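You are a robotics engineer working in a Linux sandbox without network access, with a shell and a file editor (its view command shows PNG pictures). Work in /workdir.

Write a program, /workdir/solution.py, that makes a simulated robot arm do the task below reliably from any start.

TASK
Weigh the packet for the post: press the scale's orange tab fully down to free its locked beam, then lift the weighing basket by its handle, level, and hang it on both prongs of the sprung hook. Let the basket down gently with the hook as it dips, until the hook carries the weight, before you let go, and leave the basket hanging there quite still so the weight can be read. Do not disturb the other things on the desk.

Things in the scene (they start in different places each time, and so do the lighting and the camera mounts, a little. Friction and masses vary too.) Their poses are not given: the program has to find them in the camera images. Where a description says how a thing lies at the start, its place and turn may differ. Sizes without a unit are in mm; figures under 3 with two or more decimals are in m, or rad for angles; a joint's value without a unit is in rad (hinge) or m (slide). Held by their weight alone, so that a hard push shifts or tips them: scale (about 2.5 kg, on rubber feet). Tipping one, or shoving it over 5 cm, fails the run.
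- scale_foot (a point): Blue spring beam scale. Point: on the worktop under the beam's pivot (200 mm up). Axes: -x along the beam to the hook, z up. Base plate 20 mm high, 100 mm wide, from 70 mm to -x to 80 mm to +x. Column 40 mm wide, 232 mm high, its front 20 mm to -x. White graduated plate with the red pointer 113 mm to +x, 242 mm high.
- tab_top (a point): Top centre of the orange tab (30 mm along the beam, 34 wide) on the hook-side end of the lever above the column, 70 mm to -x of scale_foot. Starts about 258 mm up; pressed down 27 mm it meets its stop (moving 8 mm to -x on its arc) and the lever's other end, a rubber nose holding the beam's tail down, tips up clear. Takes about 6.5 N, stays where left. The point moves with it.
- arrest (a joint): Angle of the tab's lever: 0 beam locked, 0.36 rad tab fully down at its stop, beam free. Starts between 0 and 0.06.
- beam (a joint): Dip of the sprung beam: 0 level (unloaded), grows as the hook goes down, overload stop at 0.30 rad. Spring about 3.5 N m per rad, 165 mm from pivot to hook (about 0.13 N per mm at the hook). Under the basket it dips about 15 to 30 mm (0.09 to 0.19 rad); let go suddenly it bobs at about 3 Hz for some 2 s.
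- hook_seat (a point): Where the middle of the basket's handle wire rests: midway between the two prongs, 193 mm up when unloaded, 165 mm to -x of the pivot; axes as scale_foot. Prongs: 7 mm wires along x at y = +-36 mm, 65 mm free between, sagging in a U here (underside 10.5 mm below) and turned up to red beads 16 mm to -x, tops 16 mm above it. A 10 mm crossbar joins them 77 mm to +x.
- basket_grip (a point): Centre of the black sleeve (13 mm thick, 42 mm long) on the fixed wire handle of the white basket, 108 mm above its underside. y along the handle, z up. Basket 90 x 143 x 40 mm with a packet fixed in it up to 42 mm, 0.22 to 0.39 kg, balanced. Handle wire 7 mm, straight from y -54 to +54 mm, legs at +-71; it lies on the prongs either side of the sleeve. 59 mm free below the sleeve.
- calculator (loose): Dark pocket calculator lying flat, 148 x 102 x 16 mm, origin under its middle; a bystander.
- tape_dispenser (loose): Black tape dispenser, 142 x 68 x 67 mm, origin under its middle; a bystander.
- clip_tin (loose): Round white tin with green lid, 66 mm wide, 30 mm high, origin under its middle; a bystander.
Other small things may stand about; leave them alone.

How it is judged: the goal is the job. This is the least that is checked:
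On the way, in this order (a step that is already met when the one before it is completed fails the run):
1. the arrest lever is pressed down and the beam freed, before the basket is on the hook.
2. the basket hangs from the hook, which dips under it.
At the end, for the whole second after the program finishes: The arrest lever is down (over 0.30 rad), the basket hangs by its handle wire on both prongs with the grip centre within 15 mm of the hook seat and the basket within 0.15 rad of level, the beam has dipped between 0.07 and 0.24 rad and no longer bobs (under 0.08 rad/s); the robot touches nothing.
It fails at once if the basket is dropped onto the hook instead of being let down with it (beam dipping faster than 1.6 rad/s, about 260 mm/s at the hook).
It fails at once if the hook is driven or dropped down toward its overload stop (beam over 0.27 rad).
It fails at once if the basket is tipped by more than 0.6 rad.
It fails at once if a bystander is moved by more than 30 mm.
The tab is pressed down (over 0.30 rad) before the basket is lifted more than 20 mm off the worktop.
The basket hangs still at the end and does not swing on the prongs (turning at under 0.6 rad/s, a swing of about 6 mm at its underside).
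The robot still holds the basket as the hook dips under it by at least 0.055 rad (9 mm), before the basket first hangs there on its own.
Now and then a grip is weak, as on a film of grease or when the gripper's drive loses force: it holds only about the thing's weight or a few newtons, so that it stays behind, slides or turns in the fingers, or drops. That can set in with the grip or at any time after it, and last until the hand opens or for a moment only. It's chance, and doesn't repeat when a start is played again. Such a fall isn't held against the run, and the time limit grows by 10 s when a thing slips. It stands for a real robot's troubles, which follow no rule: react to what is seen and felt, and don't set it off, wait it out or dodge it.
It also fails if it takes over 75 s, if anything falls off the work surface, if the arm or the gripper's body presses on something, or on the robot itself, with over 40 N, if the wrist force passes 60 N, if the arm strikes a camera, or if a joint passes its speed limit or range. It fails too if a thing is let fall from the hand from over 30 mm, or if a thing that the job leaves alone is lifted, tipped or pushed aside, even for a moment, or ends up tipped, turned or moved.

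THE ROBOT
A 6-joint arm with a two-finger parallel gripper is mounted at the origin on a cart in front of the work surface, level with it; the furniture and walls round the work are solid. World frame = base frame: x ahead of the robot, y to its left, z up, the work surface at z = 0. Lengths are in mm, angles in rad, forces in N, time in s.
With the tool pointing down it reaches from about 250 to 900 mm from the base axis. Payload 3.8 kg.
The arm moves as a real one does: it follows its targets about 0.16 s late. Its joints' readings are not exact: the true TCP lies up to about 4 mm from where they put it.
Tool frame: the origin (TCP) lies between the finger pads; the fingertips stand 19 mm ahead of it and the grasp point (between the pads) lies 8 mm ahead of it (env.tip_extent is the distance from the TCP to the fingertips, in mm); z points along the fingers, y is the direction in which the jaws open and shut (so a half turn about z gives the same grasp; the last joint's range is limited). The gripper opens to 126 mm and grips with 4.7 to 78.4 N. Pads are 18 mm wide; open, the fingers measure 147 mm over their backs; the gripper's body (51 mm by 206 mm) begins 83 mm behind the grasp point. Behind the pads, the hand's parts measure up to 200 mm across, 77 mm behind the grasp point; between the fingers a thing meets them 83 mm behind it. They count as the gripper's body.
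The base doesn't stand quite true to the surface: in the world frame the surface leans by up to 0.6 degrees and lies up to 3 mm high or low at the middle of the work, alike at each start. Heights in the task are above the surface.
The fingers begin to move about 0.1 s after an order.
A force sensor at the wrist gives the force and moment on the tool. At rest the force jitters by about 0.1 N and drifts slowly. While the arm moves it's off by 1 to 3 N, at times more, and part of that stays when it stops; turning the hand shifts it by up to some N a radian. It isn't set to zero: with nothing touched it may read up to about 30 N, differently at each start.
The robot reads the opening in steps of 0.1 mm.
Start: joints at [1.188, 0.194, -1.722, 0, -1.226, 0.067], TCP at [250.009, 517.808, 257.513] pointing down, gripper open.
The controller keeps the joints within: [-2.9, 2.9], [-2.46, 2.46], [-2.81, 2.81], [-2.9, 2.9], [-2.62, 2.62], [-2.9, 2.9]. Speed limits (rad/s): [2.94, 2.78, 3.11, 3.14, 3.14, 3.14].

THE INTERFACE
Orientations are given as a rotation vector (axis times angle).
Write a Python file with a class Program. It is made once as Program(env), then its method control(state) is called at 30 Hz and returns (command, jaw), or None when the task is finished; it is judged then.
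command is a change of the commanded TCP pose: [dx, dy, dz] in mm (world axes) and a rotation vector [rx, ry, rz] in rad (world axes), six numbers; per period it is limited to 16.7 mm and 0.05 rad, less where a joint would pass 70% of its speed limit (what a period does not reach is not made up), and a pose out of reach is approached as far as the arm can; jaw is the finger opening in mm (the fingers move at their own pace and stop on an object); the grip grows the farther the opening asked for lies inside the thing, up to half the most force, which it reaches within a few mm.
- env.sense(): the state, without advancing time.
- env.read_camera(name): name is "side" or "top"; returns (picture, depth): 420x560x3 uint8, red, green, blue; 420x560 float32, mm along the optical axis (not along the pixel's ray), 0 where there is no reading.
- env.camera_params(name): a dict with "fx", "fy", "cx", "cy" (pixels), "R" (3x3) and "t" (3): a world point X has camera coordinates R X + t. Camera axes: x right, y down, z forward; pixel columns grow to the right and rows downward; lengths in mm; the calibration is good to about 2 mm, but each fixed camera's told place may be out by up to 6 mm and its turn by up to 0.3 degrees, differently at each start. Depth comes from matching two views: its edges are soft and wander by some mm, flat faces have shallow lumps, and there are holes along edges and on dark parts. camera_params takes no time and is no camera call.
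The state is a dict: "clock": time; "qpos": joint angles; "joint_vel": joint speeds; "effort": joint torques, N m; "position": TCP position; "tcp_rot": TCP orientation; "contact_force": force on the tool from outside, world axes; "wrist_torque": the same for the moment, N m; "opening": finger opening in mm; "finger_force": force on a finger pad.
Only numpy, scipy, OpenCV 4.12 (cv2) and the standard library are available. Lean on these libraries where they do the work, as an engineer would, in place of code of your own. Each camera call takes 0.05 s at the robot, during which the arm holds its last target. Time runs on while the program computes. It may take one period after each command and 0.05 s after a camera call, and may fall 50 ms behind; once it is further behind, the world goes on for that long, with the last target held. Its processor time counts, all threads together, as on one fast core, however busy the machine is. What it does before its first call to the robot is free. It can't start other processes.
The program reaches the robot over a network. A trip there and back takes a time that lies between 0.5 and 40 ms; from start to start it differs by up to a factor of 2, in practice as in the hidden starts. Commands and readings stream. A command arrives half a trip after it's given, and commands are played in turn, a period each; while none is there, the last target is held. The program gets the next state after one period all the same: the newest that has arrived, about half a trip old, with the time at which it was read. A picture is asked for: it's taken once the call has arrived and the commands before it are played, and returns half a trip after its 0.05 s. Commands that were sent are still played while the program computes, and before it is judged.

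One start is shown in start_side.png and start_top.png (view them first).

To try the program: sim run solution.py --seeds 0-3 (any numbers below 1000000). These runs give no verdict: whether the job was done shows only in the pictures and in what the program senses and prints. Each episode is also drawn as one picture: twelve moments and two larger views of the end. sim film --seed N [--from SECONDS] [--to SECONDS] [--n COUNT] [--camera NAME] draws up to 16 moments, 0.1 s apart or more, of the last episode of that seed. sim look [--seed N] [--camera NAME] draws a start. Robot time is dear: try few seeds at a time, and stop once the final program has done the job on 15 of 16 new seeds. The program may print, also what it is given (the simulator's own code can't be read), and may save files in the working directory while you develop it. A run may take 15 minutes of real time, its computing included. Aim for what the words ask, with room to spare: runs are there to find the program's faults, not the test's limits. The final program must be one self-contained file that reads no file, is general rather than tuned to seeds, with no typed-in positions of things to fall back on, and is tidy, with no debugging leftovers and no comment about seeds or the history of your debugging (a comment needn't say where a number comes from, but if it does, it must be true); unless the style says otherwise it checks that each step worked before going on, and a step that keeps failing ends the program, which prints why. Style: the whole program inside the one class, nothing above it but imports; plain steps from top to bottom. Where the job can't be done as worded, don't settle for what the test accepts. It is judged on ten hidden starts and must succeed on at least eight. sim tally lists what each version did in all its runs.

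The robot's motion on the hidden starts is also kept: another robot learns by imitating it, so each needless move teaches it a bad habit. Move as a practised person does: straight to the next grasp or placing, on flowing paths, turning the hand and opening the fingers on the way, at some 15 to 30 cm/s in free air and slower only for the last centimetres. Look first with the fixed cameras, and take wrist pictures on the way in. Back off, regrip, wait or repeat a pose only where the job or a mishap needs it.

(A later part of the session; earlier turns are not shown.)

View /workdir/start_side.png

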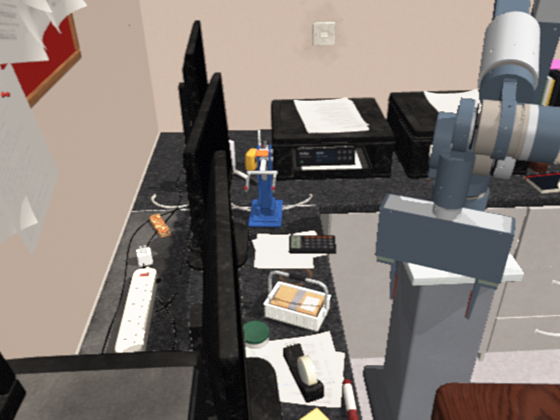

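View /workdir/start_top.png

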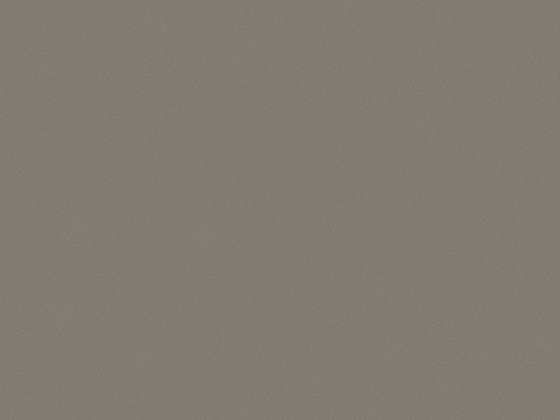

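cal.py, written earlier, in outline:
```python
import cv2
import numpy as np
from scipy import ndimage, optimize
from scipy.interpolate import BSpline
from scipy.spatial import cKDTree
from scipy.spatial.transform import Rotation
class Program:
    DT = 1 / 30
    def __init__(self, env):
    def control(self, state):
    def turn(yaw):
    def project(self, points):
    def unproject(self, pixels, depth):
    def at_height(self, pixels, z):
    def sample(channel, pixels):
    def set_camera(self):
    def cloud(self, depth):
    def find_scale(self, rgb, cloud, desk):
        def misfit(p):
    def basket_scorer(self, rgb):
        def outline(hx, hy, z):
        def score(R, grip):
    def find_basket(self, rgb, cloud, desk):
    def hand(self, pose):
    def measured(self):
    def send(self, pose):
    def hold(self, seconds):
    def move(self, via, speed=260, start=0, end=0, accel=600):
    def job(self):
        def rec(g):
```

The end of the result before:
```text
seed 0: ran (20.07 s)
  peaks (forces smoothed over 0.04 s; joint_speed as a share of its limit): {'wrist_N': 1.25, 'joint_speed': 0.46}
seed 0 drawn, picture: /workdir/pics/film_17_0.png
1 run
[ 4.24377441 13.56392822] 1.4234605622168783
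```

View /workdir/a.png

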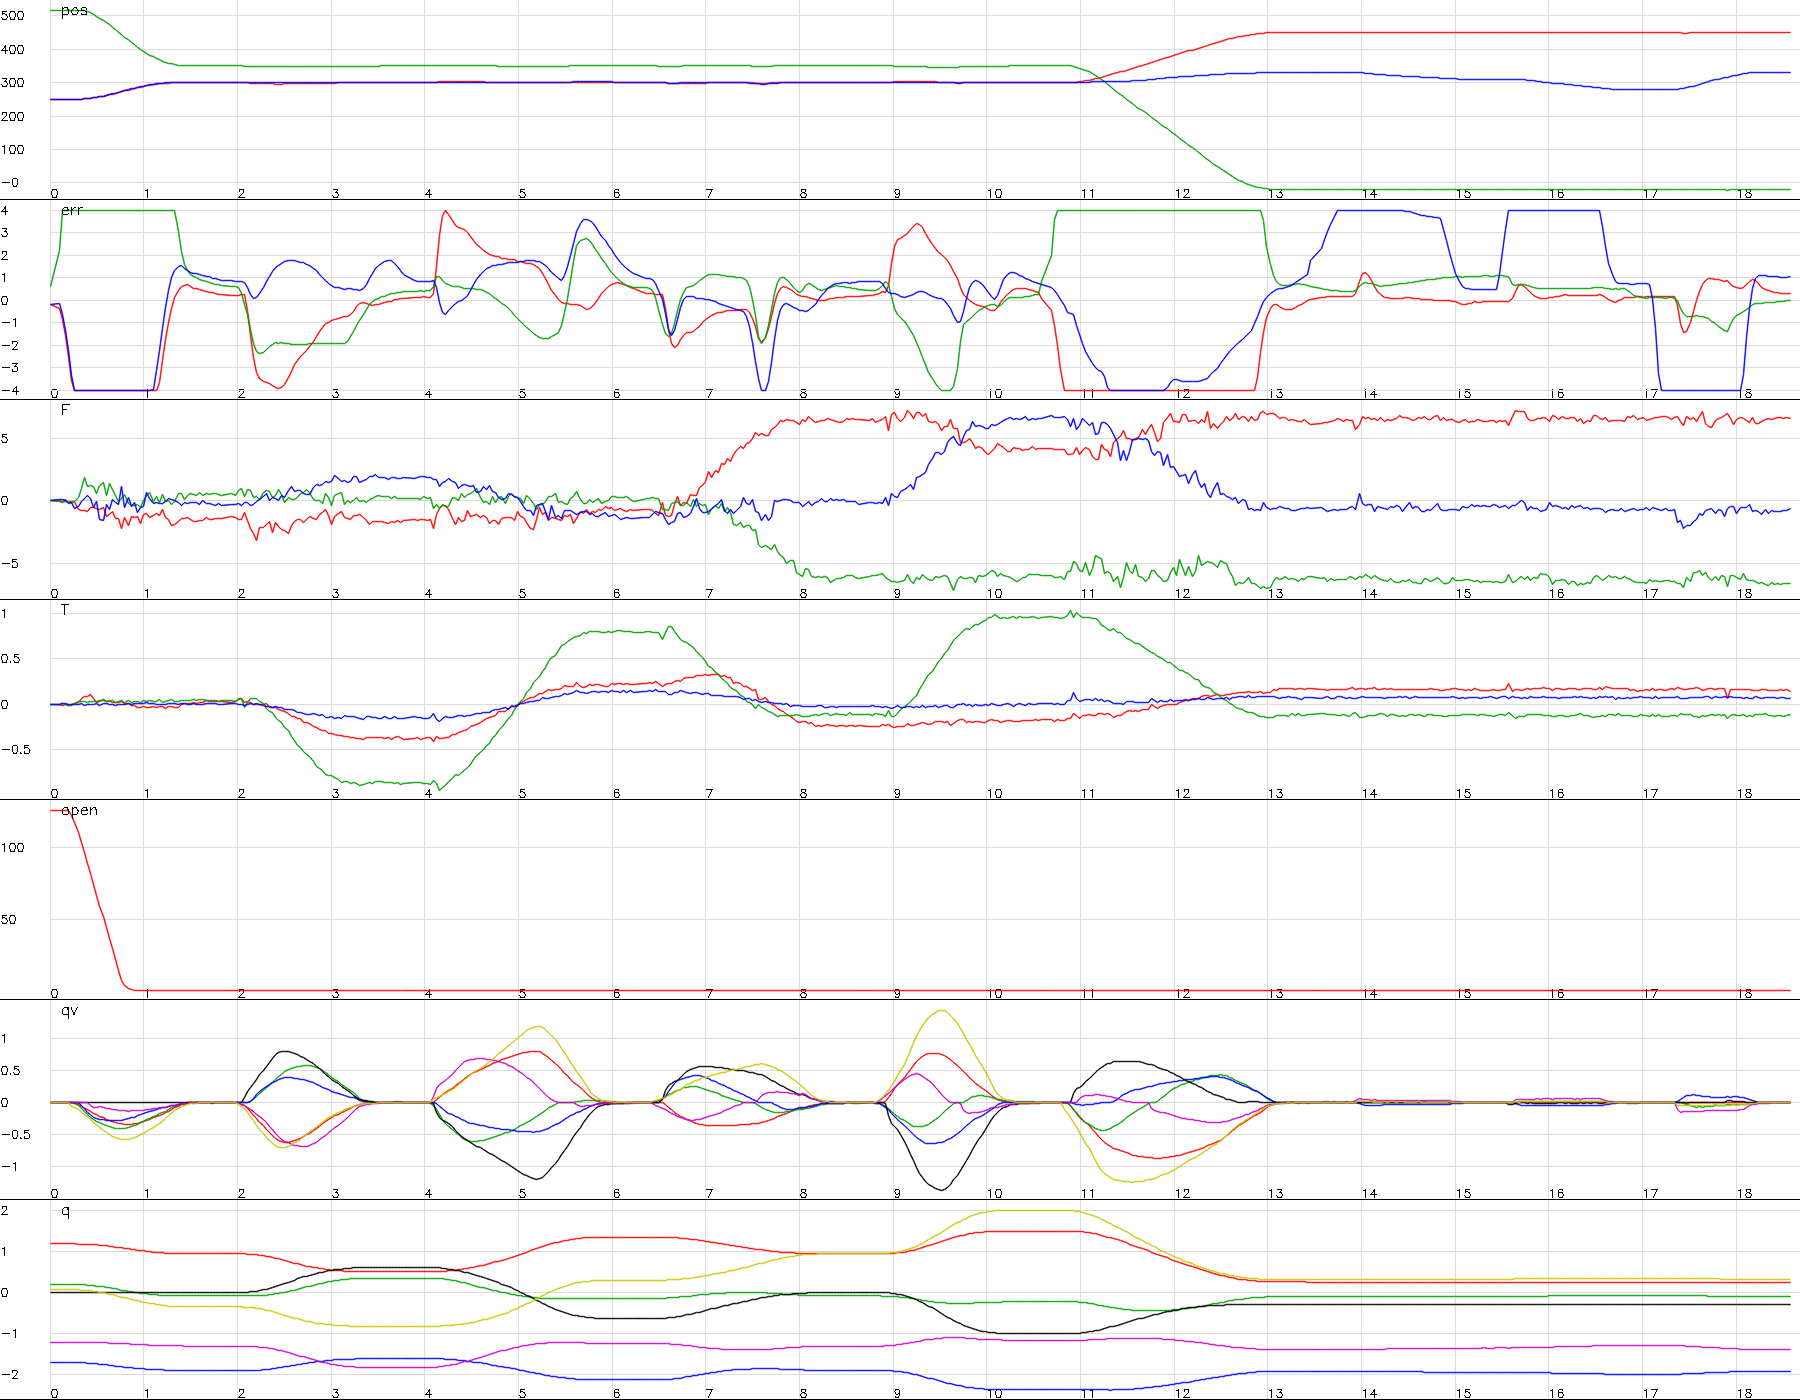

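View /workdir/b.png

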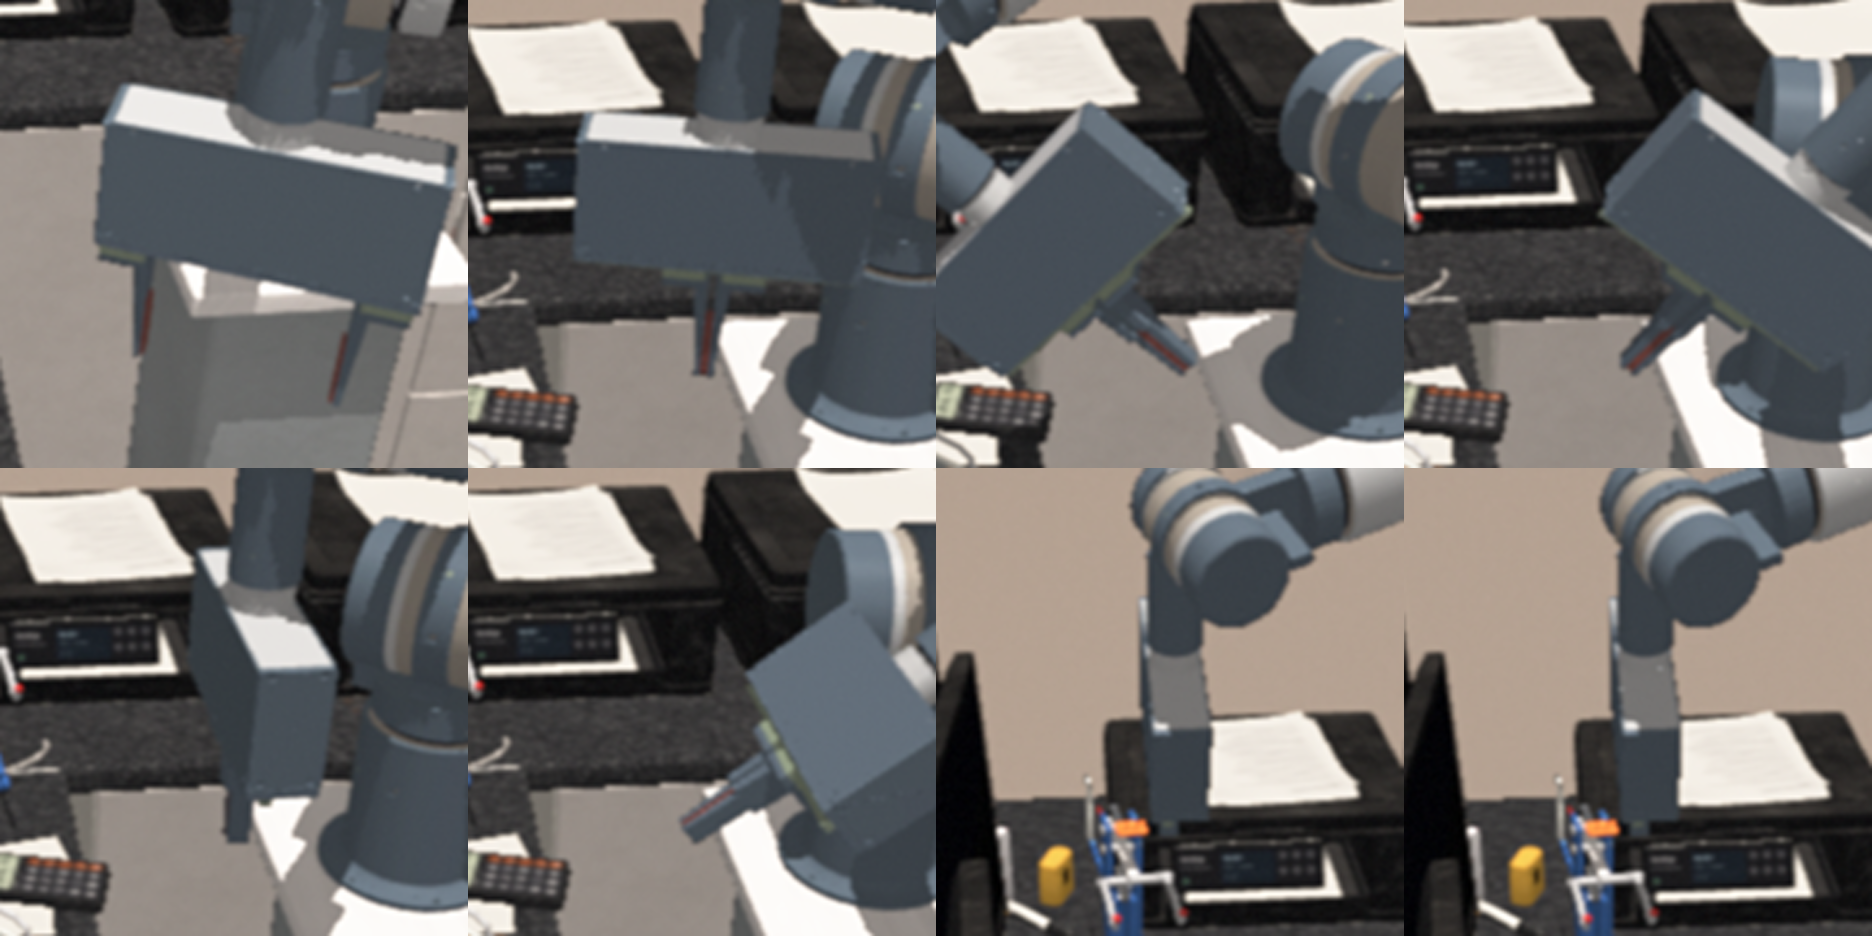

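```bash
cd /workdir; cat > t4.py <<'E'
import pickle,numpy as np,cv2,itertools
from cal import *
np.set_printoptions(precision=2,suppress=True,linewidth=200)
L,S=pickle.load(open('d/cal.pkl','rb'));S=S[:8]
class Env:
    def camera_params(s,n): return S[0][1]
P=Program(Env());P.set_camera();eye=-P.cam_t@P.cam_R
def edges(lo,hi,st,off):
    R=Rotation.from_rotvec(st['tcp_rot']).as_matrix();o=st['position']+off;e=(eye-o)@R;A=[];D=[]
    for k in range(3):
        i,j=[a for a in range(3) if a!=k]
        for a in (lo,hi):
            for b in (lo,hi):
                vis=lambda c,n:(e[n]<lo[n]) if c is lo else (e[n]>hi[n])
                if vis(a,i) or vis(b,j):
                    n=[12,50,24][k];X=np.zeros((n,3));X[:,i]=a[i];X[:,j]=b[j];X[:,k]=np.linspace(lo[k]+5,hi[k]-5,n);A.append(X);D.append(np.tile(np.eye(3)[k],(n,1)))
    A=np.vstack(A);D=np.vstack(D);p=P.project(A@R.T+o);t=P.project((A+D)@R.T+o)-p;t/=np.linalg.norm(t,axis=1)[:,None]
    return p,t[:,::-1]*[1,-1]
I=[cv2.GaussianBlur(s[0][0].astype(np.float32),(0,0),.7) for s in S]
def sc(im,p,n):
    d=np.sqrt(sum((P.sample(im[...,c],p+n)-P.sample(im[...,c],p-n))**2 for c in range(3)));return np.sqrt(d+4).mean(-1)
def cost(x): return -sum(sc(im,*edges(np.array([-x[0],-x[1],x[2]]),np.array([x[0],x[1],x[3]]),s[2],x[4:7])) for im,s in zip(I,S))
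for z in (0,-4,-8):
    r=optimize.minimize(cost,[25.5,103,-172+z,-75+z,0,0,0],method='Powell');print(r.x,r.fun)
x=r.x;T=[]
for im,s in zip(I,S):
    p,n=edges(np.array([-x[0],-x[1],x[2]]),np.array([x[0],x[1],x[3]]),s[2],x[4:7])
    G=np.mgrid[-3:3.01:.2,-3:3.01:.2].reshape(2,-1).T;v=sc(im,p+G[:,None],n);print(G[v.argmax()],v.max())
    c=P.project(s[2]['position']+x[4:7]);o=np.round(c-[90,130]);J=cv2.resize(cv2.getRectSubPix(s[0][0],(180,180),tuple(o+89.5))[...,::-1],None,fx=2.6,fy=2.6,interpolation=cv2.INTER_CUBIC)
    R=Rotation.from_rotvec(s[2]['tcp_rot']);h=s[2]['opening']/2
    for q in np.vstack([p,P.project(R.apply([[9,h,19],[-9,h,19],[9,-h,19],[-9,-h,19]])+s[2]['position']+x[4:7])]): cv2.circle(J,tuple(int(round(k)) for k in (q-o+.5)*2.6-.5),1,(0,255,0),-1)
    T.append(J)
cv2.imwrite('b.png',np.vstack([np.hstack(T[:4]),np.hstack(T[4:])]))
E
timeout 600 python3 t4.py
```

View /workdir/b.png

```text
[  25.05  101.81 -179.91  -83.03    1.27    8.95   -3.35] -60.736916
[  25.01  101.77 -179.74  -82.99    1.46    9.6    -2.88] -60.7492
[  25.02  101.76 -179.75  -83.06    1.47    9.68   -2.88] -60.74776
[ 0.2 -0.4] 9.884629
[-0.2  0.4] 7.2820845
[0.4 0.4] 7.540194
[0. 0.] 7.83378
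[0. 0.] 7.9238563
[0.2 0. ] 6.5266075
[-0.2  0.2] 7.2338142
[-0.2  0. ] 7.155382
```

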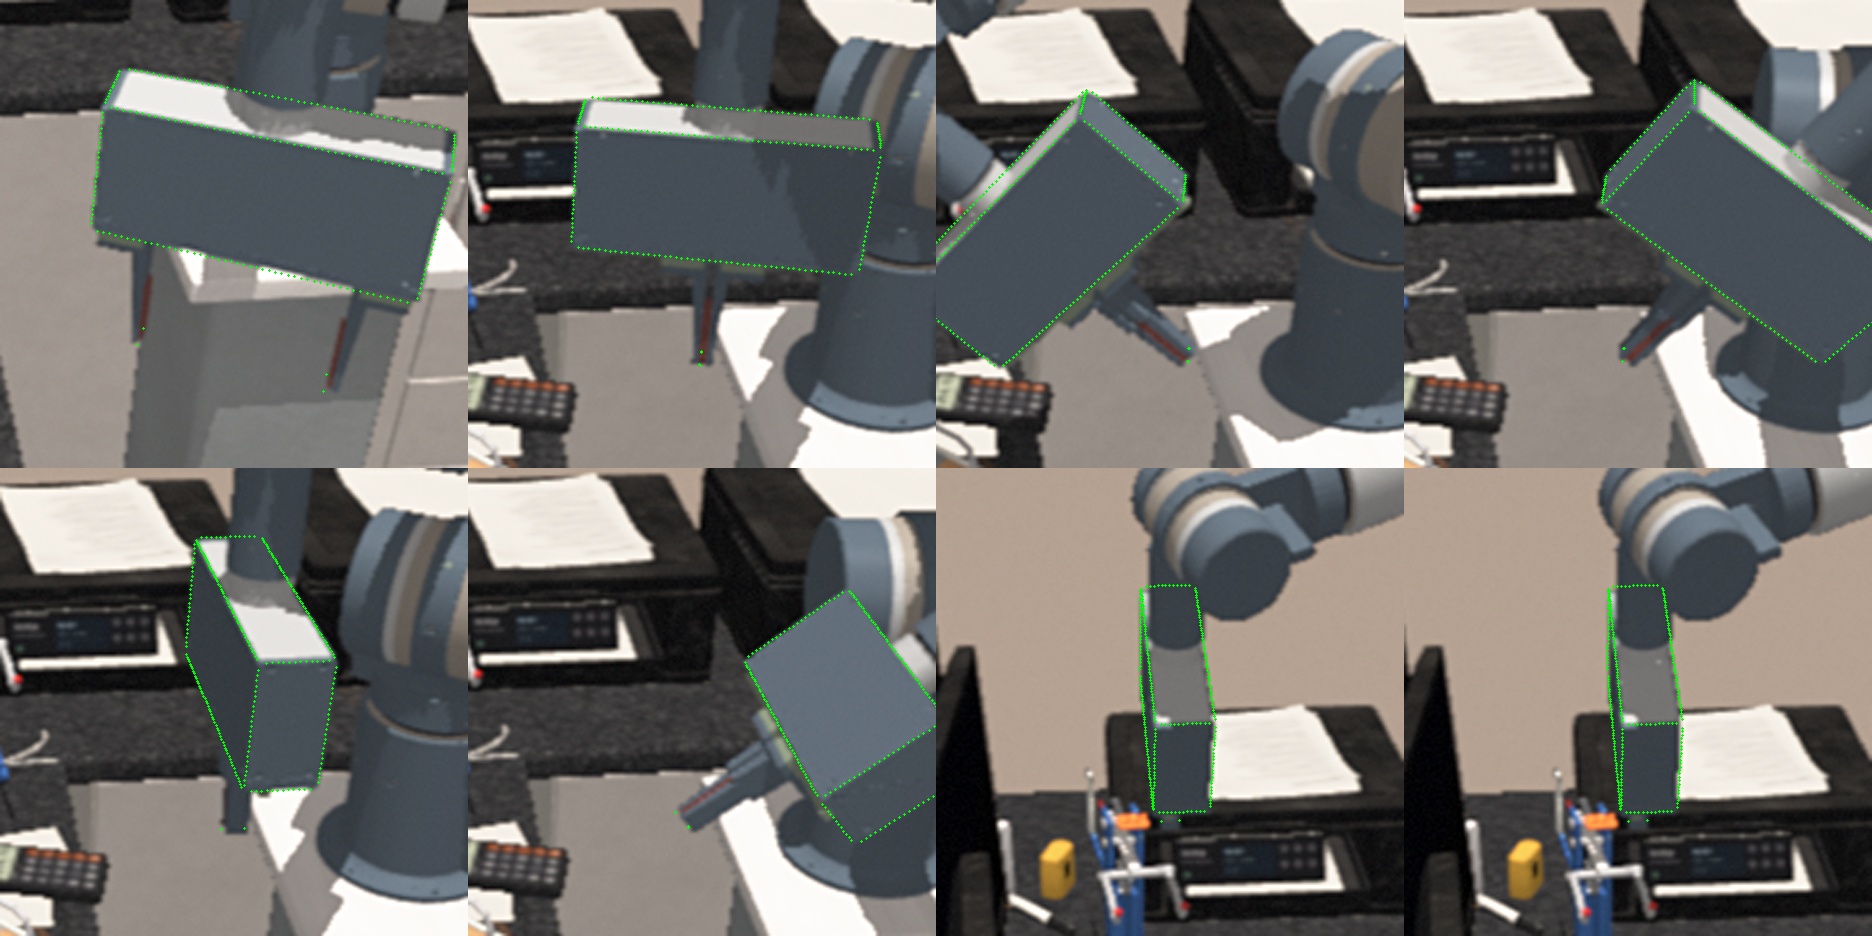

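```bash
cd /workdir; cat > solution.py <<'E'
import itertools
from collections import deque

import cv2
import numpy as np
from scipy import ndimage, optimize
from scipy.interpolate import BSpline
from scipy.spatial import cKDTree
from scipy.spatial.transform import Rotation


class Program:
    """Frees the beam scale, then hangs the basket on its hook.

    Only the side camera sees the desk. Its told pose is corrected from where it sees the
    hand, and the desk's height is felt at the tab's stop.

    A hand pose is [x, y, z, heading, lean, roll]: the TCP, the turn about the vertical, the
    lean about the handle's axis and the roll about the jaw's axis. The basket's frame has its
    origin in the sleeve and x along the handle. Steps are generators of commands.
    """

    DT = 1 / 30
    TRIES = 3

    # The scale, in its own frame.
    MARKS = np.array([[-181, 36, 204], [-181, -36, 204], [-70, 0, 255]])  # beads and tab
    TAB_UP = np.array([-70, 0, 258])
    TAB_DOWN = np.array([-78, 0, 231])
    TAB_SLOPE = np.tan(0.36)
    PIVOT = np.array([0, 0, 200])
    SEAT = np.array([-165, 0, 193])
    SPRING = 0.13  # N per mm at the hook

    # The basket.
    GRIP_HEIGHT = 108
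    PACKET_DROP = 66  # from the sleeve down to the packet's top

    # The hand's housing, in the tool frame.
    HOUSING = np.array([[-25.2, -102, -180], [25.2, 102, -83]])
    OPEN = 44

    def __init__(self, env):
        self.env = env
        self.forces = deque(maxlen=30)
        self.steps = self.job()

    def control(self, state):
        self.state = state
        self.forces.append(state["contact_force"])
        try:
            return next(self.steps, None)
        except RuntimeError as reason:
            print("Stopped:", reason)
            return None

    # ------------------------------------------------------------------ the job

    def job(self):
        self.pose = self.measured_pose()
        self.jaw = self.state["opening"]
        yield from self.survey()
        yield from self.press_tab()
        for _ in range(self.TRIES + 1):
            if (yield from self.pick_up()) and (yield from self.carry()) and (yield from self.let_down()):
                yield from self.let_go()
                if (yield from self.hangs_still()):
                    print("The basket hangs still on the hook.")
                    return
            yield from self.find_basket_again()
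        raise RuntimeError("the basket could not be hung")

    def survey(self):
        """Find the desk, the scale, the basket and the tall things round them."""
        told = self.env.camera_params("side")
        self.told_R, self.told_t = np.array(told["R"]), np.array(told["t"])
        self.cam_R, self.cam_t = self.told_R, self.told_t
        self.focal = np.array([told["fx"], told["fy"]])
        self.centre = np.array([told["cx"], told["cy"]])
        self.sightings = []
        for _ in range(self.TRIES):
            rgb, depth = self.look()
            self.correct_camera(rgb)
            cloud = self.cloud(depth)
            self.find_desk(cloud)
            if self.find_scale(rgb, cloud) and self.find_basket(rgb, cloud):
                self.find_obstacles(depth, cloud)
                self.first_depth = depth
                return
            yield from self.wait(0.2)
        raise RuntimeError("the scale and the basket are not both in view")

    def press_tab(self):
        """Push the tab along its arc with shut fingertips until it meets its stop."""
        self.jaw = 0
        headings = self.hook_heading + np.arange(-0.4, 1.7, 0.1)
        heading = min(headings, key=lambda h: abs(h - self.pose[3])
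                      + self.crowding([[*self.on_scale(self.TAB_DOWN), h, 0, 0]]))

        def tips_at(height):
            pressed = np.clip((self.TAB_UP[2] - height) / 27, 0, 1)
            spot = [self.TAB_UP[0] - 8 * pressed - 3, 0, height + self.env.tip_extent]
            return np.r_[self.on_scale(spot), heading, 0, 0]

        for _ in range(self.TRIES):
            above = tips_at(self.TAB_UP[2] + 55)
            yield from self.move(self.route([(self.pose + above) / 2, above, tips_at(self.TAB_UP[2] + 8)], [0]), end=45)
            zero, height, touched = self.force(4), self.TAB_UP[2] + 8, None
            while height > self.TAB_DOWN[2] - 12:
                push = (self.force(2) - zero)[2]
                if touched is None and push > 3:
                    touched = self.state["position"][2]
                if push > 13:
                    break
                height -= self.DT * (45 if height > self.TAB_DOWN[2] + 9 else 14)
                yield self.go(tips_at(height))
            self.log('stop')
            yield self.go(np.r_[self.state["position"], self.pose[3:]])
            yield from self.wait(0.1)
            rgb, _ = self.look()
            self.log('press', push, touched - self.state["position"][2], self.force(1) - zero)
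            if push > 13 and touched - self.state["position"][2] > 15:
                self.correct_camera(rgb)
                self.level_on_tab()
                return
            yield from self.move([self.pose + [0, 0, 90, 0, 0, 0]])
        raise RuntimeError("the tab did not go down to its stop")

    def pick_up(self):
        """Take the sleeve from above, lift the basket just clear and feel its weight."""
        grasp = self.choose_grasp()
        back = -self.hand(grasp).apply([0, 0, 1])
        up = self.pose + [0, 0, 45, 0, 0, 0]
        above = grasp + np.r_[back * 110, 0, 0, 0]
        between = (up + above) / 2
        between[2] = up[2]
        self.jaw = self.OPEN
        yield from self.move(self.route([up, between, above, grasp + np.r_[back * 30, 0, 0, 0]], [1, 2]), end=110)
        yield from self.move([grasp], speed=110, start=110, accel=350)
        yield from self.wait(0.15)
        self.log('at basket')
        yield from self.move_jaw(17, 120)
        zero = self.force(5)
        yield from self.move_jaw(6, 40)
        self.jaw = 0
        yield from self.wait(0.2)
        self.log('closed', self.force(3) - zero, self.state["opening"])
        if not self.holding():
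            return False
        yield from self.move([grasp + [0, 0, 18, 0, 0, 0]], speed=30, end=30)
        self.weight = (zero - self.force(8))[2]
        self.log('weight', self.weight)
        return self.holding()

    def carry(self):
        """Bring the basket in front of the hook and see how it sits in the fingers."""
        up = self.pose + [0, 0, 75, 0, 0, 0]
        lined_up = self.hook_pose(self.SEAT + [-110, 0, 37])
        between = (up + lined_up) / 2
        between[2] = lined_up[2]
        path = self.route([up, between, lined_up, self.hook_pose(self.SEAT + [-45, 0, 37])], [1, 2], basket=True)
        if not (yield from self.move(path, speed=230, start=30, accel=450, loaded=True)):
            return False
        yield from self.wait(0.1)
        return self.see_basket_in_hand()

    def let_down(self):
        """Pass the handle over the beads and sink with the hook until it has the weight."""
        via = [self.hook_pose(self.SEAT + offset) for offset in ([0, 0, 37], [1, 0, 30], [1, 0, 12])]
        if not (yield from self.move(via, speed=110, end=28, accel=400, loaded=True)):
            return False
        dip, zero = -12, None
        weight = np.clip(self.weight, 2.1, 3.9)
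        goals = deque(maxlen=10)
        self.log('lower')
        while True:
            if not self.holding():
                return False
            reached = dip - (self.state["position"][2] - self.pose[2])
            if reached < -6:
                zero = self.force(8)
            load = (self.force(1) - zero)[2]
            goals.append(reached + (weight - load) / self.SPRING if reached > 4 else 30)
            left = min(np.mean(goals), 34) - dip
            if left < 0.4:
                break
            dip += self.DT * min(28, 6 + 5 * left)
            yield self.go(self.hook_pose(self.seat_at(dip) + [1, 0, 0]))
        yield from self.wait(0.25)
        self.log('down', dip, self.force(4) - zero)
        self.zero = self.force(4)
        return (self.force(4) - zero)[2] > 0.5 * weight

    def let_go(self):
        """Ease the fingers off the sleeve and draw them out along their length."""
        self.jaw = self.state["opening"] - 4
        yield from self.move_jaw(self.jaw + 7, 10)
        yield from self.move_jaw(self.OPEN, 70)
        self.log('released', self.force(6) - self.zero)
        yield from self.move([self.pose - np.r_[self.hand(self.pose).apply([0, 0, 65]), 0, 0, 0]], speed=160)

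    def hangs_still(self):
        for _ in range(6):
            rgb, depth = self.look()
            R, grip, score = self.fit_basket(rgb, self.turn(self.hook_heading), self.on_scale(self.seat_at(22)),
                                             np.array([[1,0,0],[0,0,1]]) @ self.turn(self.hook_heading).T * 12, np.eye(3)[:2] * 0.15)
            self.log('hang', (grip - self.foot) @ self.turn(self.scale_yaw), Rotation.from_matrix(self.turn(self.hook_heading).T @ R).as_rotvec(), score)
            yield from self.wait(0.1)
        return True

    def find_basket_again(self):
        raise RuntimeError("lost")
        yield

    # ------------------------------------------------------------------ planning

    def on_scale(self, point):
        return self.foot + self.turn(self.scale_yaw) @ point

    def seat_at(self, dip):
        """The hook's seat, in the scale's frame, when it has sunk by dip (if negative, above it)."""
        angle = np.arcsin(max(dip, 0) / 165)
        return self.PIVOT + Rotation.from_rotvec([0, -angle, 0]).apply(self.SEAT - self.PIVOT) - [0, 0, min(dip, 0)]

    def hook_pose(self, point):
        """The hand pose that puts the sleeve at a point of the scale's frame, lined up with the hook."""
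        pose = np.r_[self.on_scale(point), self.hook_heading, self.lean]
        pose[:3] -= self.hand(pose).apply(self.sleeve)
        return pose

    def choose_grasp(self):
        """The grasp with the least turn and lean that leaves room, at the basket and at the hook.

        The hand always leans a little, to keep its housing off the tab when the hook dips.
        """
        along = np.arctan2(self.basket_R[1, 0], self.basket_R[0, 0])
        bearing = np.arctan2(self.grip[1], self.grip[0])
        headings = [h for h in along + np.pi * np.arange(-2, 3) if abs(h - bearing) < 2.3]
        at_hook = self.on_scale(self.SEAT + [-25, 0, 0])

        def cost(option):
            heading, lean, roll = option
            return (abs(heading - self.hook_heading) + 0.5 * abs(heading - self.pose[3]) + 3 * (lean + abs(roll))
                    + self.crowding([[*self.grip, *option], [*at_hook, self.hook_heading, lean, roll]]))

        heading, *self.lean = min(itertools.product(headings, (0.22, 0.32, 0.42), (0, -0.12, -0.24, 0.12)), key=cost)
        self.sleeve = np.zeros(3)
        self.log('grasp', self.grip, heading, self.lean, cost((heading, *self.lean)))
        return np.r_[self.grip, heading, self.lean]

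    def crowding(self, poses, basket=False):
        """A cost that is zero while the hand, the wrist and a carried basket keep off tall things."""
        poses = np.asarray(poses)
        (x, y, top), (_, _, bottom) = self.HOUSING
        points = np.array(list(itertools.product((x, -x), np.linspace(y, -y, 9), (top, bottom))) + [(0, 0, -330)])
        margins = np.r_[np.full(len(points) - 1, 40), 80]
        world = points @ self.hand(poses).as_matrix().transpose(0, 2, 1)
        if basket:
            rim = np.array(list(itertools.product(np.linspace(-72, 72, 7), (-45, 45), [0])))
            world = np.hstack([world, [rim @ self.turn(pose[3]).T for pose in poses]])
            margins = np.r_[margins, np.full(len(rim), 40)]
        room, _ = self.obstacles.query(world[..., :2] + poses[:, None, :2], distance_upper_bound=margins.max())
        return np.sum((np.maximum(margins - room, 0).max(axis=1) / 10) ** 2)

    def route(self, via, free, basket=False):
        """Draw the free control points toward the base as far as tall things ask for."""
        def bowed(pull):
            points = np.array(via)
            points[free, :2] *= 1 - pull / np.linalg.norm(points[free, :2], axis=1, keepdims=True)
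            return points

        pull = min((0, 20, 40, 60, 90), key=lambda p: p / 20 + self.crowding(self.spline(bowed(p), 20), basket))
        self.log('route', pull, self.crowding(self.spline(bowed(pull), 20), basket))
        return bowed(pull)

    # ------------------------------------------------------------------ moving and feeling

    @staticmethod
    def turn(yaw):
        c, s = np.cos(yaw), np.sin(yaw)
        return np.array([[c, -s, 0], [s, c, 0], [0, 0, 1]])

    @staticmethod
    def hand(pose):
        return Rotation.from_euler("ZXY", pose[..., 3:] * [1, -1, 1]) * Rotation.from_rotvec([np.pi, 0, 0])

    def measured_pose(self):
        upright = Rotation.from_rotvec(self.state["tcp_rot"]) * Rotation.from_rotvec([np.pi, 0, 0])
        return np.r_[self.state["position"], upright.as_euler("ZXY") * [1, -1, 1]]

    def force(self, periods):
        return np.mean(list(self.forces)[-periods:], axis=0)

    def holding(self):
        return 9 < self.state["opening"] < 18

    def go(self, pose):
        """The command that takes the target to a pose one period away."""
        command = np.r_[pose[:3] - self.pose[:3], (self.hand(pose) * self.hand(self.pose).inv()).as_rotvec()]
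        self.pose = pose
        return command, self.jaw

    def wait(self, seconds):
        for _ in range(round(seconds / self.DT)):
            yield self.go(self.pose)

    def move_jaw(self, opening, speed):
        while abs(opening - self.jaw) > 1e-6:
            self.jaw += np.clip(opening - self.jaw, -speed * self.DT, speed * self.DT)
            yield self.go(self.pose)

    def spline(self, via, count):
        points = np.vstack([self.pose, *via])
        degree = min(3, len(via))
        knots = np.r_[np.zeros(degree), np.linspace(0, 1, len(points) - degree + 1), np.ones(degree)]
        return BSpline(knots, points, degree)(np.linspace(0, 1, count))

    def move(self, via, speed=280, start=0, end=0, accel=600, loaded=False):
        """Follow a spline over control points. False if a load is lost on the way."""
        path = self.spline(via, 200)
        way = np.r_[0, np.cumsum(np.linalg.norm(np.diff(path, axis=0) * [1, 1, 1, 210, 210, 210], axis=1))]
        done, pace = 0.0, start
        while done < way[-1]:
            if loaded and not self.holding():
                return False
            pace = min(speed, pace + accel * self.DT, np.sqrt(end ** 2 + 1.4 * accel * (way[-1] - done)))
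            done += pace * self.DT
            yield self.go(np.array([np.interp(done, way, axis) for axis in path.T]))
        return True

    # ------------------------------------------------------------------ the camera

    def look(self):
        picture = self.env.read_camera("side")
        self.state = self.env.sense()
        return picture

    def project(self, points):
        seen = points @ self.cam_R.T + self.cam_t
        return seen[..., :2] / seen[..., 2:] * self.focal + self.centre

    def unproject(self, pixels, depth):
        flat = (pixels - self.centre) / self.focal
        rays = np.concatenate([flat, np.ones_like(flat[..., :1])], axis=-1)
        return (rays * depth[..., None] - self.cam_t) @ self.cam_R

    def at_height(self, pixels, z):
        eye = -self.cam_t @ self.cam_R
        rays = self.unproject(pixels, np.ones(pixels.shape[:-1])) - eye
        return eye + rays * (z - eye[2]) / rays[..., 2:]

    def cloud(self, depth):
        rows, columns = np.indices(depth.shape)
        return self.unproject(np.dstack([columns, rows]), np.where(depth > 0, depth, np.nan))

    @staticmethod
    def sample(channel, pixels):
        return ndimage.map_coordinates(channel, [pixels[..., 1], pixels[..., 0]], order=1, mode="nearest")

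    def correct_camera(self, rgb):
        """Find the edges of the hand's housing, and refit the camera's pose to all such sightings."""
        hand, tcp = Rotation.from_rotvec(self.state["tcp_rot"]), self.state["position"]
        eye = hand.inv().apply(-self.cam_t @ self.cam_R - tcp)
        facing = np.array([eye < self.HOUSING[0], eye > self.HOUSING[1]])
        points, directions = [], []
        for axis, (a, b) in itertools.product(range(3), itertools.product((0, 1), repeat=2)):
            i, j = (axis + 1) % 3, (axis + 2) % 3
            if facing[a, i] or facing[b, j]:
                for s in np.arange(self.HOUSING[0, axis] + 5, self.HOUSING[1, axis] - 4, 5):
                    points.append(np.roll([s, self.HOUSING[a, i], self.HOUSING[b, j]], axis))
                    directions.append(np.eye(3)[axis])
        points = hand.apply(points) + tcp
        pixels = self.project(points)
        normals = (self.project(points + hand.apply(directions)) - pixels)[:, ::-1] * [1, -1]
        normals /= np.linalg.norm(normals, axis=1, keepdims=True)
        channels = cv2.split(cv2.GaussianBlur(rgb.astype(np.float32), (0, 0), 0.7))

        shift = np.zeros(2)
        for step, count in ((1, 11 if not self.sightings else 5), (0.15, 5)):
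            shifts = shift + step * (np.indices((2 * count + 1,) * 2).reshape(2, -1).T - count)
            tried = pixels + shifts[:, None]
            contrast = sum((self.sample(c, tried + normals) - self.sample(c, tried - normals)) ** 2 for c in channels)
            scores = np.mean((contrast + 16) ** 0.25, axis=1)
            shift = shifts[scores.argmax()]
        self.log('hand', shift, scores.max())
        middle = points.mean(axis=0)
        self.sightings.append((middle, self.project(middle) + shift))

        def misfit(error):
            spin = Rotation.from_rotvec(0.003 * error[3:]).as_matrix()
            self.cam_R, self.cam_t = spin @ self.told_R, spin @ self.told_t + 4 * error[:3]
            return np.concatenate([error] + [(self.project(point) - pixel) / 0.3 for point, pixel in self.sightings])

        misfit(optimize.least_squares(misfit, np.zeros(6)).x)

    # ------------------------------------------------------------------ finding things

    def desk_at(self, point):
        return point[..., :2] @ self.desk[:2] + self.desk[2]

    def find_desk(self, cloud):
        points = cloud[(abs(cloud[..., 2]) < 15) & (np.hypot(cloud[..., 0], cloud[..., 1]) < 900)][::5]
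        if len(points) < 200:
            raise RuntimeError("the desk is not in view")
        terms = np.c_[points[:, :2], np.ones(len(points))]
        self.desk = optimize.least_squares(lambda plane: terms @ plane - points[:, 2], np.zeros(3), lambda _: terms,
                                           loss="cauchy", f_scale=3, x_scale=[0.01, 0.01, 3]).x

    def find_obstacles(self, depth, cloud):
        """The ground plan of everything taller than the scale, other than the arm."""
        smooth = ndimage.maximum_filter(depth, 3) - ndimage.minimum_filter(depth, 3) < 60
        points = cloud[smooth & (cloud[..., 2] > 290) & (cloud[..., 2] < 600)][:, :2]
        arm = self.state["position"][:2]
        along = np.clip(points @ arm / (arm @ arm), 0, 1)
        points = points[np.linalg.norm(points - along[:, None] * arm, axis=1) > 200]
        self.obstacles = cKDTree(np.unique(np.round(points / 4) * 4, axis=0))

    def find_scale(self, rgb, cloud):
        """Start from the blue column, then pin the pose down by the two red beads and the tab."""
        r, g, b = cv2.split(rgb.astype(np.float32))
        height = cloud[..., 2] - self.desk_at(cloud)
        blue = (b - r > 25) & (b > 1.3 * r) & (b > 1.2 * g) & (height > 40) & (height < 140)
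        if blue.sum() < 60:
            return False
        labels, _ = ndimage.label(blue)
        column = np.median(cloud[labels == np.bincount(labels[blue]).argmax()], axis=0)
        red = np.maximum(r - 1.57 * g + 0.57 * b, 0)
        orange = np.clip(np.minimum(2 * (r - g) - (g - b) - 40, 2 * (g - b) - 30), 0, 40)
        bead_map = cv2.GaussianBlur(np.maximum(r - g - 1.5 * abs(g - b), 0), (0, 0), 1.5)
        tab_map = cv2.GaussianBlur(orange, (0, 0), 2)

        feet = np.mgrid[-32:33:4, -40:41:5, :1].reshape(3, -1).T + [*column[:2], self.desk_at(column)]
        yaws = np.arange(-np.pi, np.pi, 0.03)
        pixels = self.project(np.array([self.MARKS @ self.turn(yaw).T for yaw in yaws])[:, None] + feet[:, None])
        scores = self.sample(bead_map, pixels[..., :2, :]).prod(axis=-1) * self.sample(tab_map, pixels[..., 2, :])
        best = np.unravel_index(scores.argmax(), scores.shape)
        if scores[best] < 1000:
            return False
        self.mark_pixels = pixels[best]
        for spot, colour, size in zip(self.mark_pixels, (red, red, orange), (4, 4, 10)):
            for _ in range(3):
                corner = np.round(spot).astype(int) - size
                patch = colour[corner[1]:, corner[0]:][:2 * size + 1, :2 * size + 1]
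                spot[:] = corner + ndimage.center_of_mass(np.maximum(patch - 0.2 * patch.max(), 0))[::-1]
        self.foot, self.scale_yaw = feet[best[1]], yaws[best[0]]
        return self.place_scale(self.foot[2]) < 2

    def place_scale(self, desk_height):
        """Fit the scale's pose to its marks for a height of the desk. Returns the misfit in pixels."""
        weights = [[1, 1], [1, 1], [1, 0.1]]  # the tab's height at the start varies

        def misfit(p):
            marks = self.MARKS @ self.turn(p[2]).T + [p[0], p[1], desk_height]
            return ((self.project(marks) - self.mark_pixels) * weights).ravel()

        fit = optimize.least_squares(misfit, [*self.foot[:2], self.scale_yaw])
        self.foot, self.scale_yaw = np.r_[fit.x[:2], desk_height], fit.x[2]
        self.hook_heading = (self.scale_yaw + 1.5 * np.pi) % (2 * np.pi) - np.pi
        return abs(fit.fun).max()

    def level_on_tab(self):
        """Set the desk's height so that the fingertips just rest on the pressed tab; refit the rest."""
        corners = np.array(list(itertools.product((-9, 9), (-6, 6), [self.env.tip_extent])))
        tips = Rotation.from_rotvec(self.state["tcp_rot"]).apply(corners) + self.state["position"]
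        self.log('before', self.foot, self.scale_yaw, self.grip)

        def gap(desk_height):
            self.place_scale(desk_height)
            over = (tips - self.foot) @ self.turn(self.scale_yaw) - self.TAB_DOWN
            return np.min(over[:, 2] - self.TAB_SLOPE * np.minimum(over[:, 0], 14))

        self.place_scale(optimize.newton(gap, self.foot[2], x1=self.foot[2] + 1, tol=0.1))
        self.find_desk(self.cloud(self.first_depth))
        self.log('desk', np.degrees(self.desk[:2]), self.desk_at(self.foot), self.foot[2])
        self.desk[2] += self.foot[2] - self.desk_at(self.foot)
        packet = self.at_height(self.packet_pixel, self.desk_at(self.grip) + self.GRIP_HEIGHT - self.PACKET_DROP)
        self.grip = packet + [0, 0, self.PACKET_DROP]
        self.log('after', self.foot, self.scale_yaw, self.grip)

    def find_basket(self, rgb, cloud):
        """Start from the tan packet, then fit the basket's outline."""
        r, g, b = cv2.split(rgb.astype(np.float32))
        height, reach = cloud[..., 2] - self.desk_at(cloud), np.hypot(cloud[..., 0], cloud[..., 1])
        tan = (r - b > 0.3 * (r + 40)) & (r > 110) & (b > 0.42 * r) & (g > 0.65 * r)
        tan &= (height > 25) & (height < 65) & (reach > 250) & (reach < 800)
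        if tan.sum() < 60:
            return False
        labels, _ = ndimage.label(ndimage.binary_dilation(tan, iterations=6))
        packet = tan & (labels == np.bincount(labels[tan]).argmax())
        level = self.desk_at(np.median(cloud[packet], axis=0)) + self.GRIP_HEIGHT
        outline = self.at_height(np.argwhere(packet)[:, ::-1], level - self.PACKET_DROP)
        middle, _, angle = cv2.minAreaRect(outline[:, :2].astype(np.float32))
        fits = [self.fit_basket(rgb, self.turn(np.radians(angle + quarter)), np.r_[middle, level],
                                16 * np.eye(3)[:2], 0.16 * np.eye(3)[2:]) for quarter in (0, 90)]
        self.basket_R, self.grip, score = max(fits, key=lambda fit: fit[2])
        self.packet_pixel = self.project(self.grip - [0, 0, self.PACKET_DROP])
        self.log('basket', score)
        return score > 0.25

    def see_basket_in_hand(self):
        rgb, _ = self.look()
        pose = self.measured_pose()
        hand = self.hand(pose)
        R, grip, score = self.fit_basket(rgb, self.turn(pose[3]), pose[:3] + hand.apply([0, 0, 6]),
                                         hand.apply([[12, 0, 0], [0, 0, 12]]), np.eye(3)[:2] * 0.15)
        self.log('in hand', hand.inv().apply(grip - pose[:3]), Rotation.from_matrix(self.turn(pose[3]).T @ R).as_rotvec(), score)
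        return score > 0.25

    def fit_basket(self, rgb, R, grip, shifts, turns):
        """Fit the packet's edges and the white rim, near a guess.

        The rows of shifts (world axes) and turns (basket's axes) span the search.
        Returns the basket's rotation, the sleeve's place and the match, about 0.6 when good.
        """
        r, _, b = cv2.split(cv2.GaussianBlur(rgb.astype(np.float32), (0, 0), 0.6))
        tan, white = np.clip(3 * (r - b) / (r + 40) - 0.3, 0, 1), b / 255

        def across(x, z):
            return list(itertools.product((-x, x), np.linspace(-32, 32, 14), [z]))

        def outline(x, y, z):
            return across(x, z) + list(itertools.product(np.linspace(-53, 53, 22), (-y, y), [z]))

        top = -self.PACKET_DROP
        packet = [outline(54.5, 33.5, top) + across(13.5, top), outline(60, 39, top) + across(8, top)]
        rim = [outline(66 + d, 42.3 + d, top - 2) for d in (0, -5, 5)]
        packet, rim = np.array(packet), np.array(rim)

        def poses(p):
            return R @ Rotation.from_rotvec(p[:, len(shifts):] @ turns).as_matrix(), grip + p[:, :len(shifts)] @ shifts

        def match(p):
            rotations, places = poses(p)
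            on_packet, on_rim = (self.project(model @ rotations.transpose(0, 2, 1)[:, None] + places[:, None, None])
                                 for model in (packet, rim))
            return (self.sample(tan, on_packet).mean(axis=2) @ [1, -1]
                    + self.sample(white, on_rim).mean(axis=2) @ [1, -0.5, -0.5])

        size = len(shifts) + len(turns)
        fit = optimize.differential_evolution(lambda p: -match(p.T), [(-1, 1)] * size, popsize=9, maxiter=40, tol=0.002,
                                              x0=np.zeros(size), seed=0, polish=False, vectorized=True, updating="deferred")
        rotations, places = poses(fit.x[None])
        return rotations[0], places[0], -fit.fun
E
cat > harness.txt <<'E'


_Base = Program
class Program(_Base):
    def __init__(self, env):
        super().__init__(env); self.L=[]; self.S=[]; self.E=[]
        np.set_printoptions(precision=2,suppress=True,linewidth=200)
    def log(self,*a):
        print('%.2f'%self.env.sense()['clock'],*[np.round(x,3) if not isinstance(x,str) else x for x in a]); self.E.append((self.state['clock'],a))
    def look(self):
        p=super().look(); self.S.append((p,dict(self.state),self.cam_R,self.cam_t)); return p
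    def control(self,state):
        out=super().control(state)
        self.L.append((self.pose.copy(),self.jaw,dict(state)))
        if out is None:
            import pickle
            key='%.0f'%(self.told_t[0]*100)
            print('KEY',key)
            pickle.dump((self.L,self.S,self.E,self.env.camera_params('side'),getattr(self,'foot',0),getattr(self,'scale_yaw',0)),open('/workdir/d/r%s.pkl'%key,'wb'))
        return out
E
cat > run.sh <<'E'
cd /workdir; cat solution.py harness.txt $2 > dev.py; timeout 3000 sim run dev.py --seeds $1
E
cat > t5.py <<'E'
import pickle,glob,time,numpy as np
from solution import Program
np.set_printoptions(precision=2,suppress=True,linewidth=200)
class Env:
    tip_extent=19
    def __init__(s,o): s.o=o
    def camera_params(s,n): return s.o[n][1]
    def read_camera(s,n): return s.o[n][0]
    def sense(s): return s.o['st']
Program.log=lambda s,*a:print(*[np.round(x,2) if not isinstance(x,str) else x for x in a],end=' | ')
for f in sorted(glob.glob('d/a*.pkl')):
    o=pickle.load(open(f,'rb'));P=Program(Env(o));t=time.time();P.control(o['st']);t=time.time()-t
    print(P.foot,round(P.scale_yaw,2),np.degrees(P.desk[:2]),end=' ');P.choose_grasp();print(round(t,2))
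E
timeout 300 python3 t5.py
```

```text
hand [-2.7   6.15] 9.46 | basket 0.68 | route 0 0.0 | [ 458.65 -203.13    1.29] -1.47 [-0.    0.25] grasp [450.64 253.1  111.19] 1.68 [0.22 0.  ] 2.52 | 0.8
hand [0.55 0.7 ] 8.88 | basket 0.54 | route 0 0.0 | [ 447.51 -194.26   -0.87] -1.7 [-0.2   0.22] grasp [553.34 260.09 108.38] 1.98 [ 0.42 -0.24] 12.5 | 0.53
hand [1.15 4.45] 9.72 | basket 0.58 | route 0 0.0 | [ 491.47 -233.16    4.09] -1.45 [-0.22  0.14] grasp [497.45 179.34 112.93] -0.76 [ 0.22 -0.24] 3.23 | 0.45
hand [-1.45  1.85] 9.12 | basket 0.7 | route 0 0.0 | [ 517.46 -229.66   -2.3 ] -1.97 [-0.29  0.33] grasp [502.11 196.71 107.95] 0.29 [ 0.22 -0.24] 5.98 | 0.56
hand [1.55 0.7 ] 8.49 | basket 0.7 | route 0 0.0 | [ 417.74 -216.01    4.99] -1.65 [-0.08 -0.02] grasp [472.39 242.94 112.76] -0.48 [0.22 0.  ] 1.86 | 0.32
hand [0.7  0.85] 9.49 | basket 0.81 | route 0 0.0 | [ 443.58 -165.32   -1.02] -1.82 [-0.14  0.3 ] grasp [494.01 331.64 109.38] 0.59 [0.22 0.  ] 1.76 | 0.31
hand [2.15 3.45] 8.96 | basket 0.7 | route 0 0.0 | [ 526.36 -239.29   -0.14] -1.13 [0.19 0.04] grasp [458.77 241.32 107.83] 0.43 [0.22 0.  ] 1.01 | 0.38
hand [0.85 1.85] 8.25 | basket 0.8 | route 0 0.0 | [ 494.99 -174.11    7.85] -1.43 [-0.01  0.16] grasp [502.39 201.81 116.89] 0.13 [0.22 0.  ] 1.16 | 0.39
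hand [1.4  3.85] 9.06 | basket 0.46 | route 0 0.02 | [ 504.34 -216.21    1.34] -1.77 [-0.2   0.16] grasp [497.63 174.96 110.38] 0.66 [0.22 0.  ] 1.75 | 0.47
hand [ 0.85 -2.7 ] 9.11 | basket 0.68 | route 0 0.0 | [ 458.72 -228.44   -0.23] -1.91 [-0.17  0.12] grasp [528.52 216.06 108.52] 2.42 [0.42 0.  ] 4.71 | 0.36
hand [-1.75  5.55] 8.85 | basket 0.69 | route 0 0.0 | [ 506.18 -211.76   -2.81] -1.35 [-0.28  0.36] grasp [467.34 257.48 108.46] 2.26 [0.22 0.  ] 3.27 | 0.5
hand [-4.   -0.55] 9.35 | basket 0.54 | route 0 0.02 | [ 493.81 -193.92    1.91] -1.85 [-0.01  0.13] grasp [490.36 202.69 110.76] -0.86 [ 0.22 -0.24] 3.07 | 0.5
hand [-2.6  1.7] 8.74 | basket 0.63 | route 0 0.0 | [ 526.26 -200.42    4.48] -1.16 [-0.15  0.16] grasp [476.78 200.67 113.66] 0.25 [0.22 0.  ] 1.26 | 0.5
hand [0.7 1.3] 9.17 | basket 0.78 | route 0 0.0 | [ 481.46 -232.17    1.  ] -1.41 [-0.09  0.02] grasp [445.17 311.12 109.25] -0.14 [0.22 0.  ] 1.58 | 0.43
hand [ 2.45 -0.7 ] 8.68 | basket 0.76 | route 0 0.0 | [ 462.29 -178.81    0.11] -2.01 [-0.37  0.3 ] grasp [449.38 275.27 110.31] 1.63 [0.22 0.  ] 2.98 | 0.47
hand [3.15 3.15] 9.08 | basket 0.66 | route 0 0.91 | [ 553.83 -240.96    3.18] -1.36 [-0.21  0.14] grasp [526.22 162.65 112.17] 0.76 [0.22 0.  ] 1.4 | 0.35
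```

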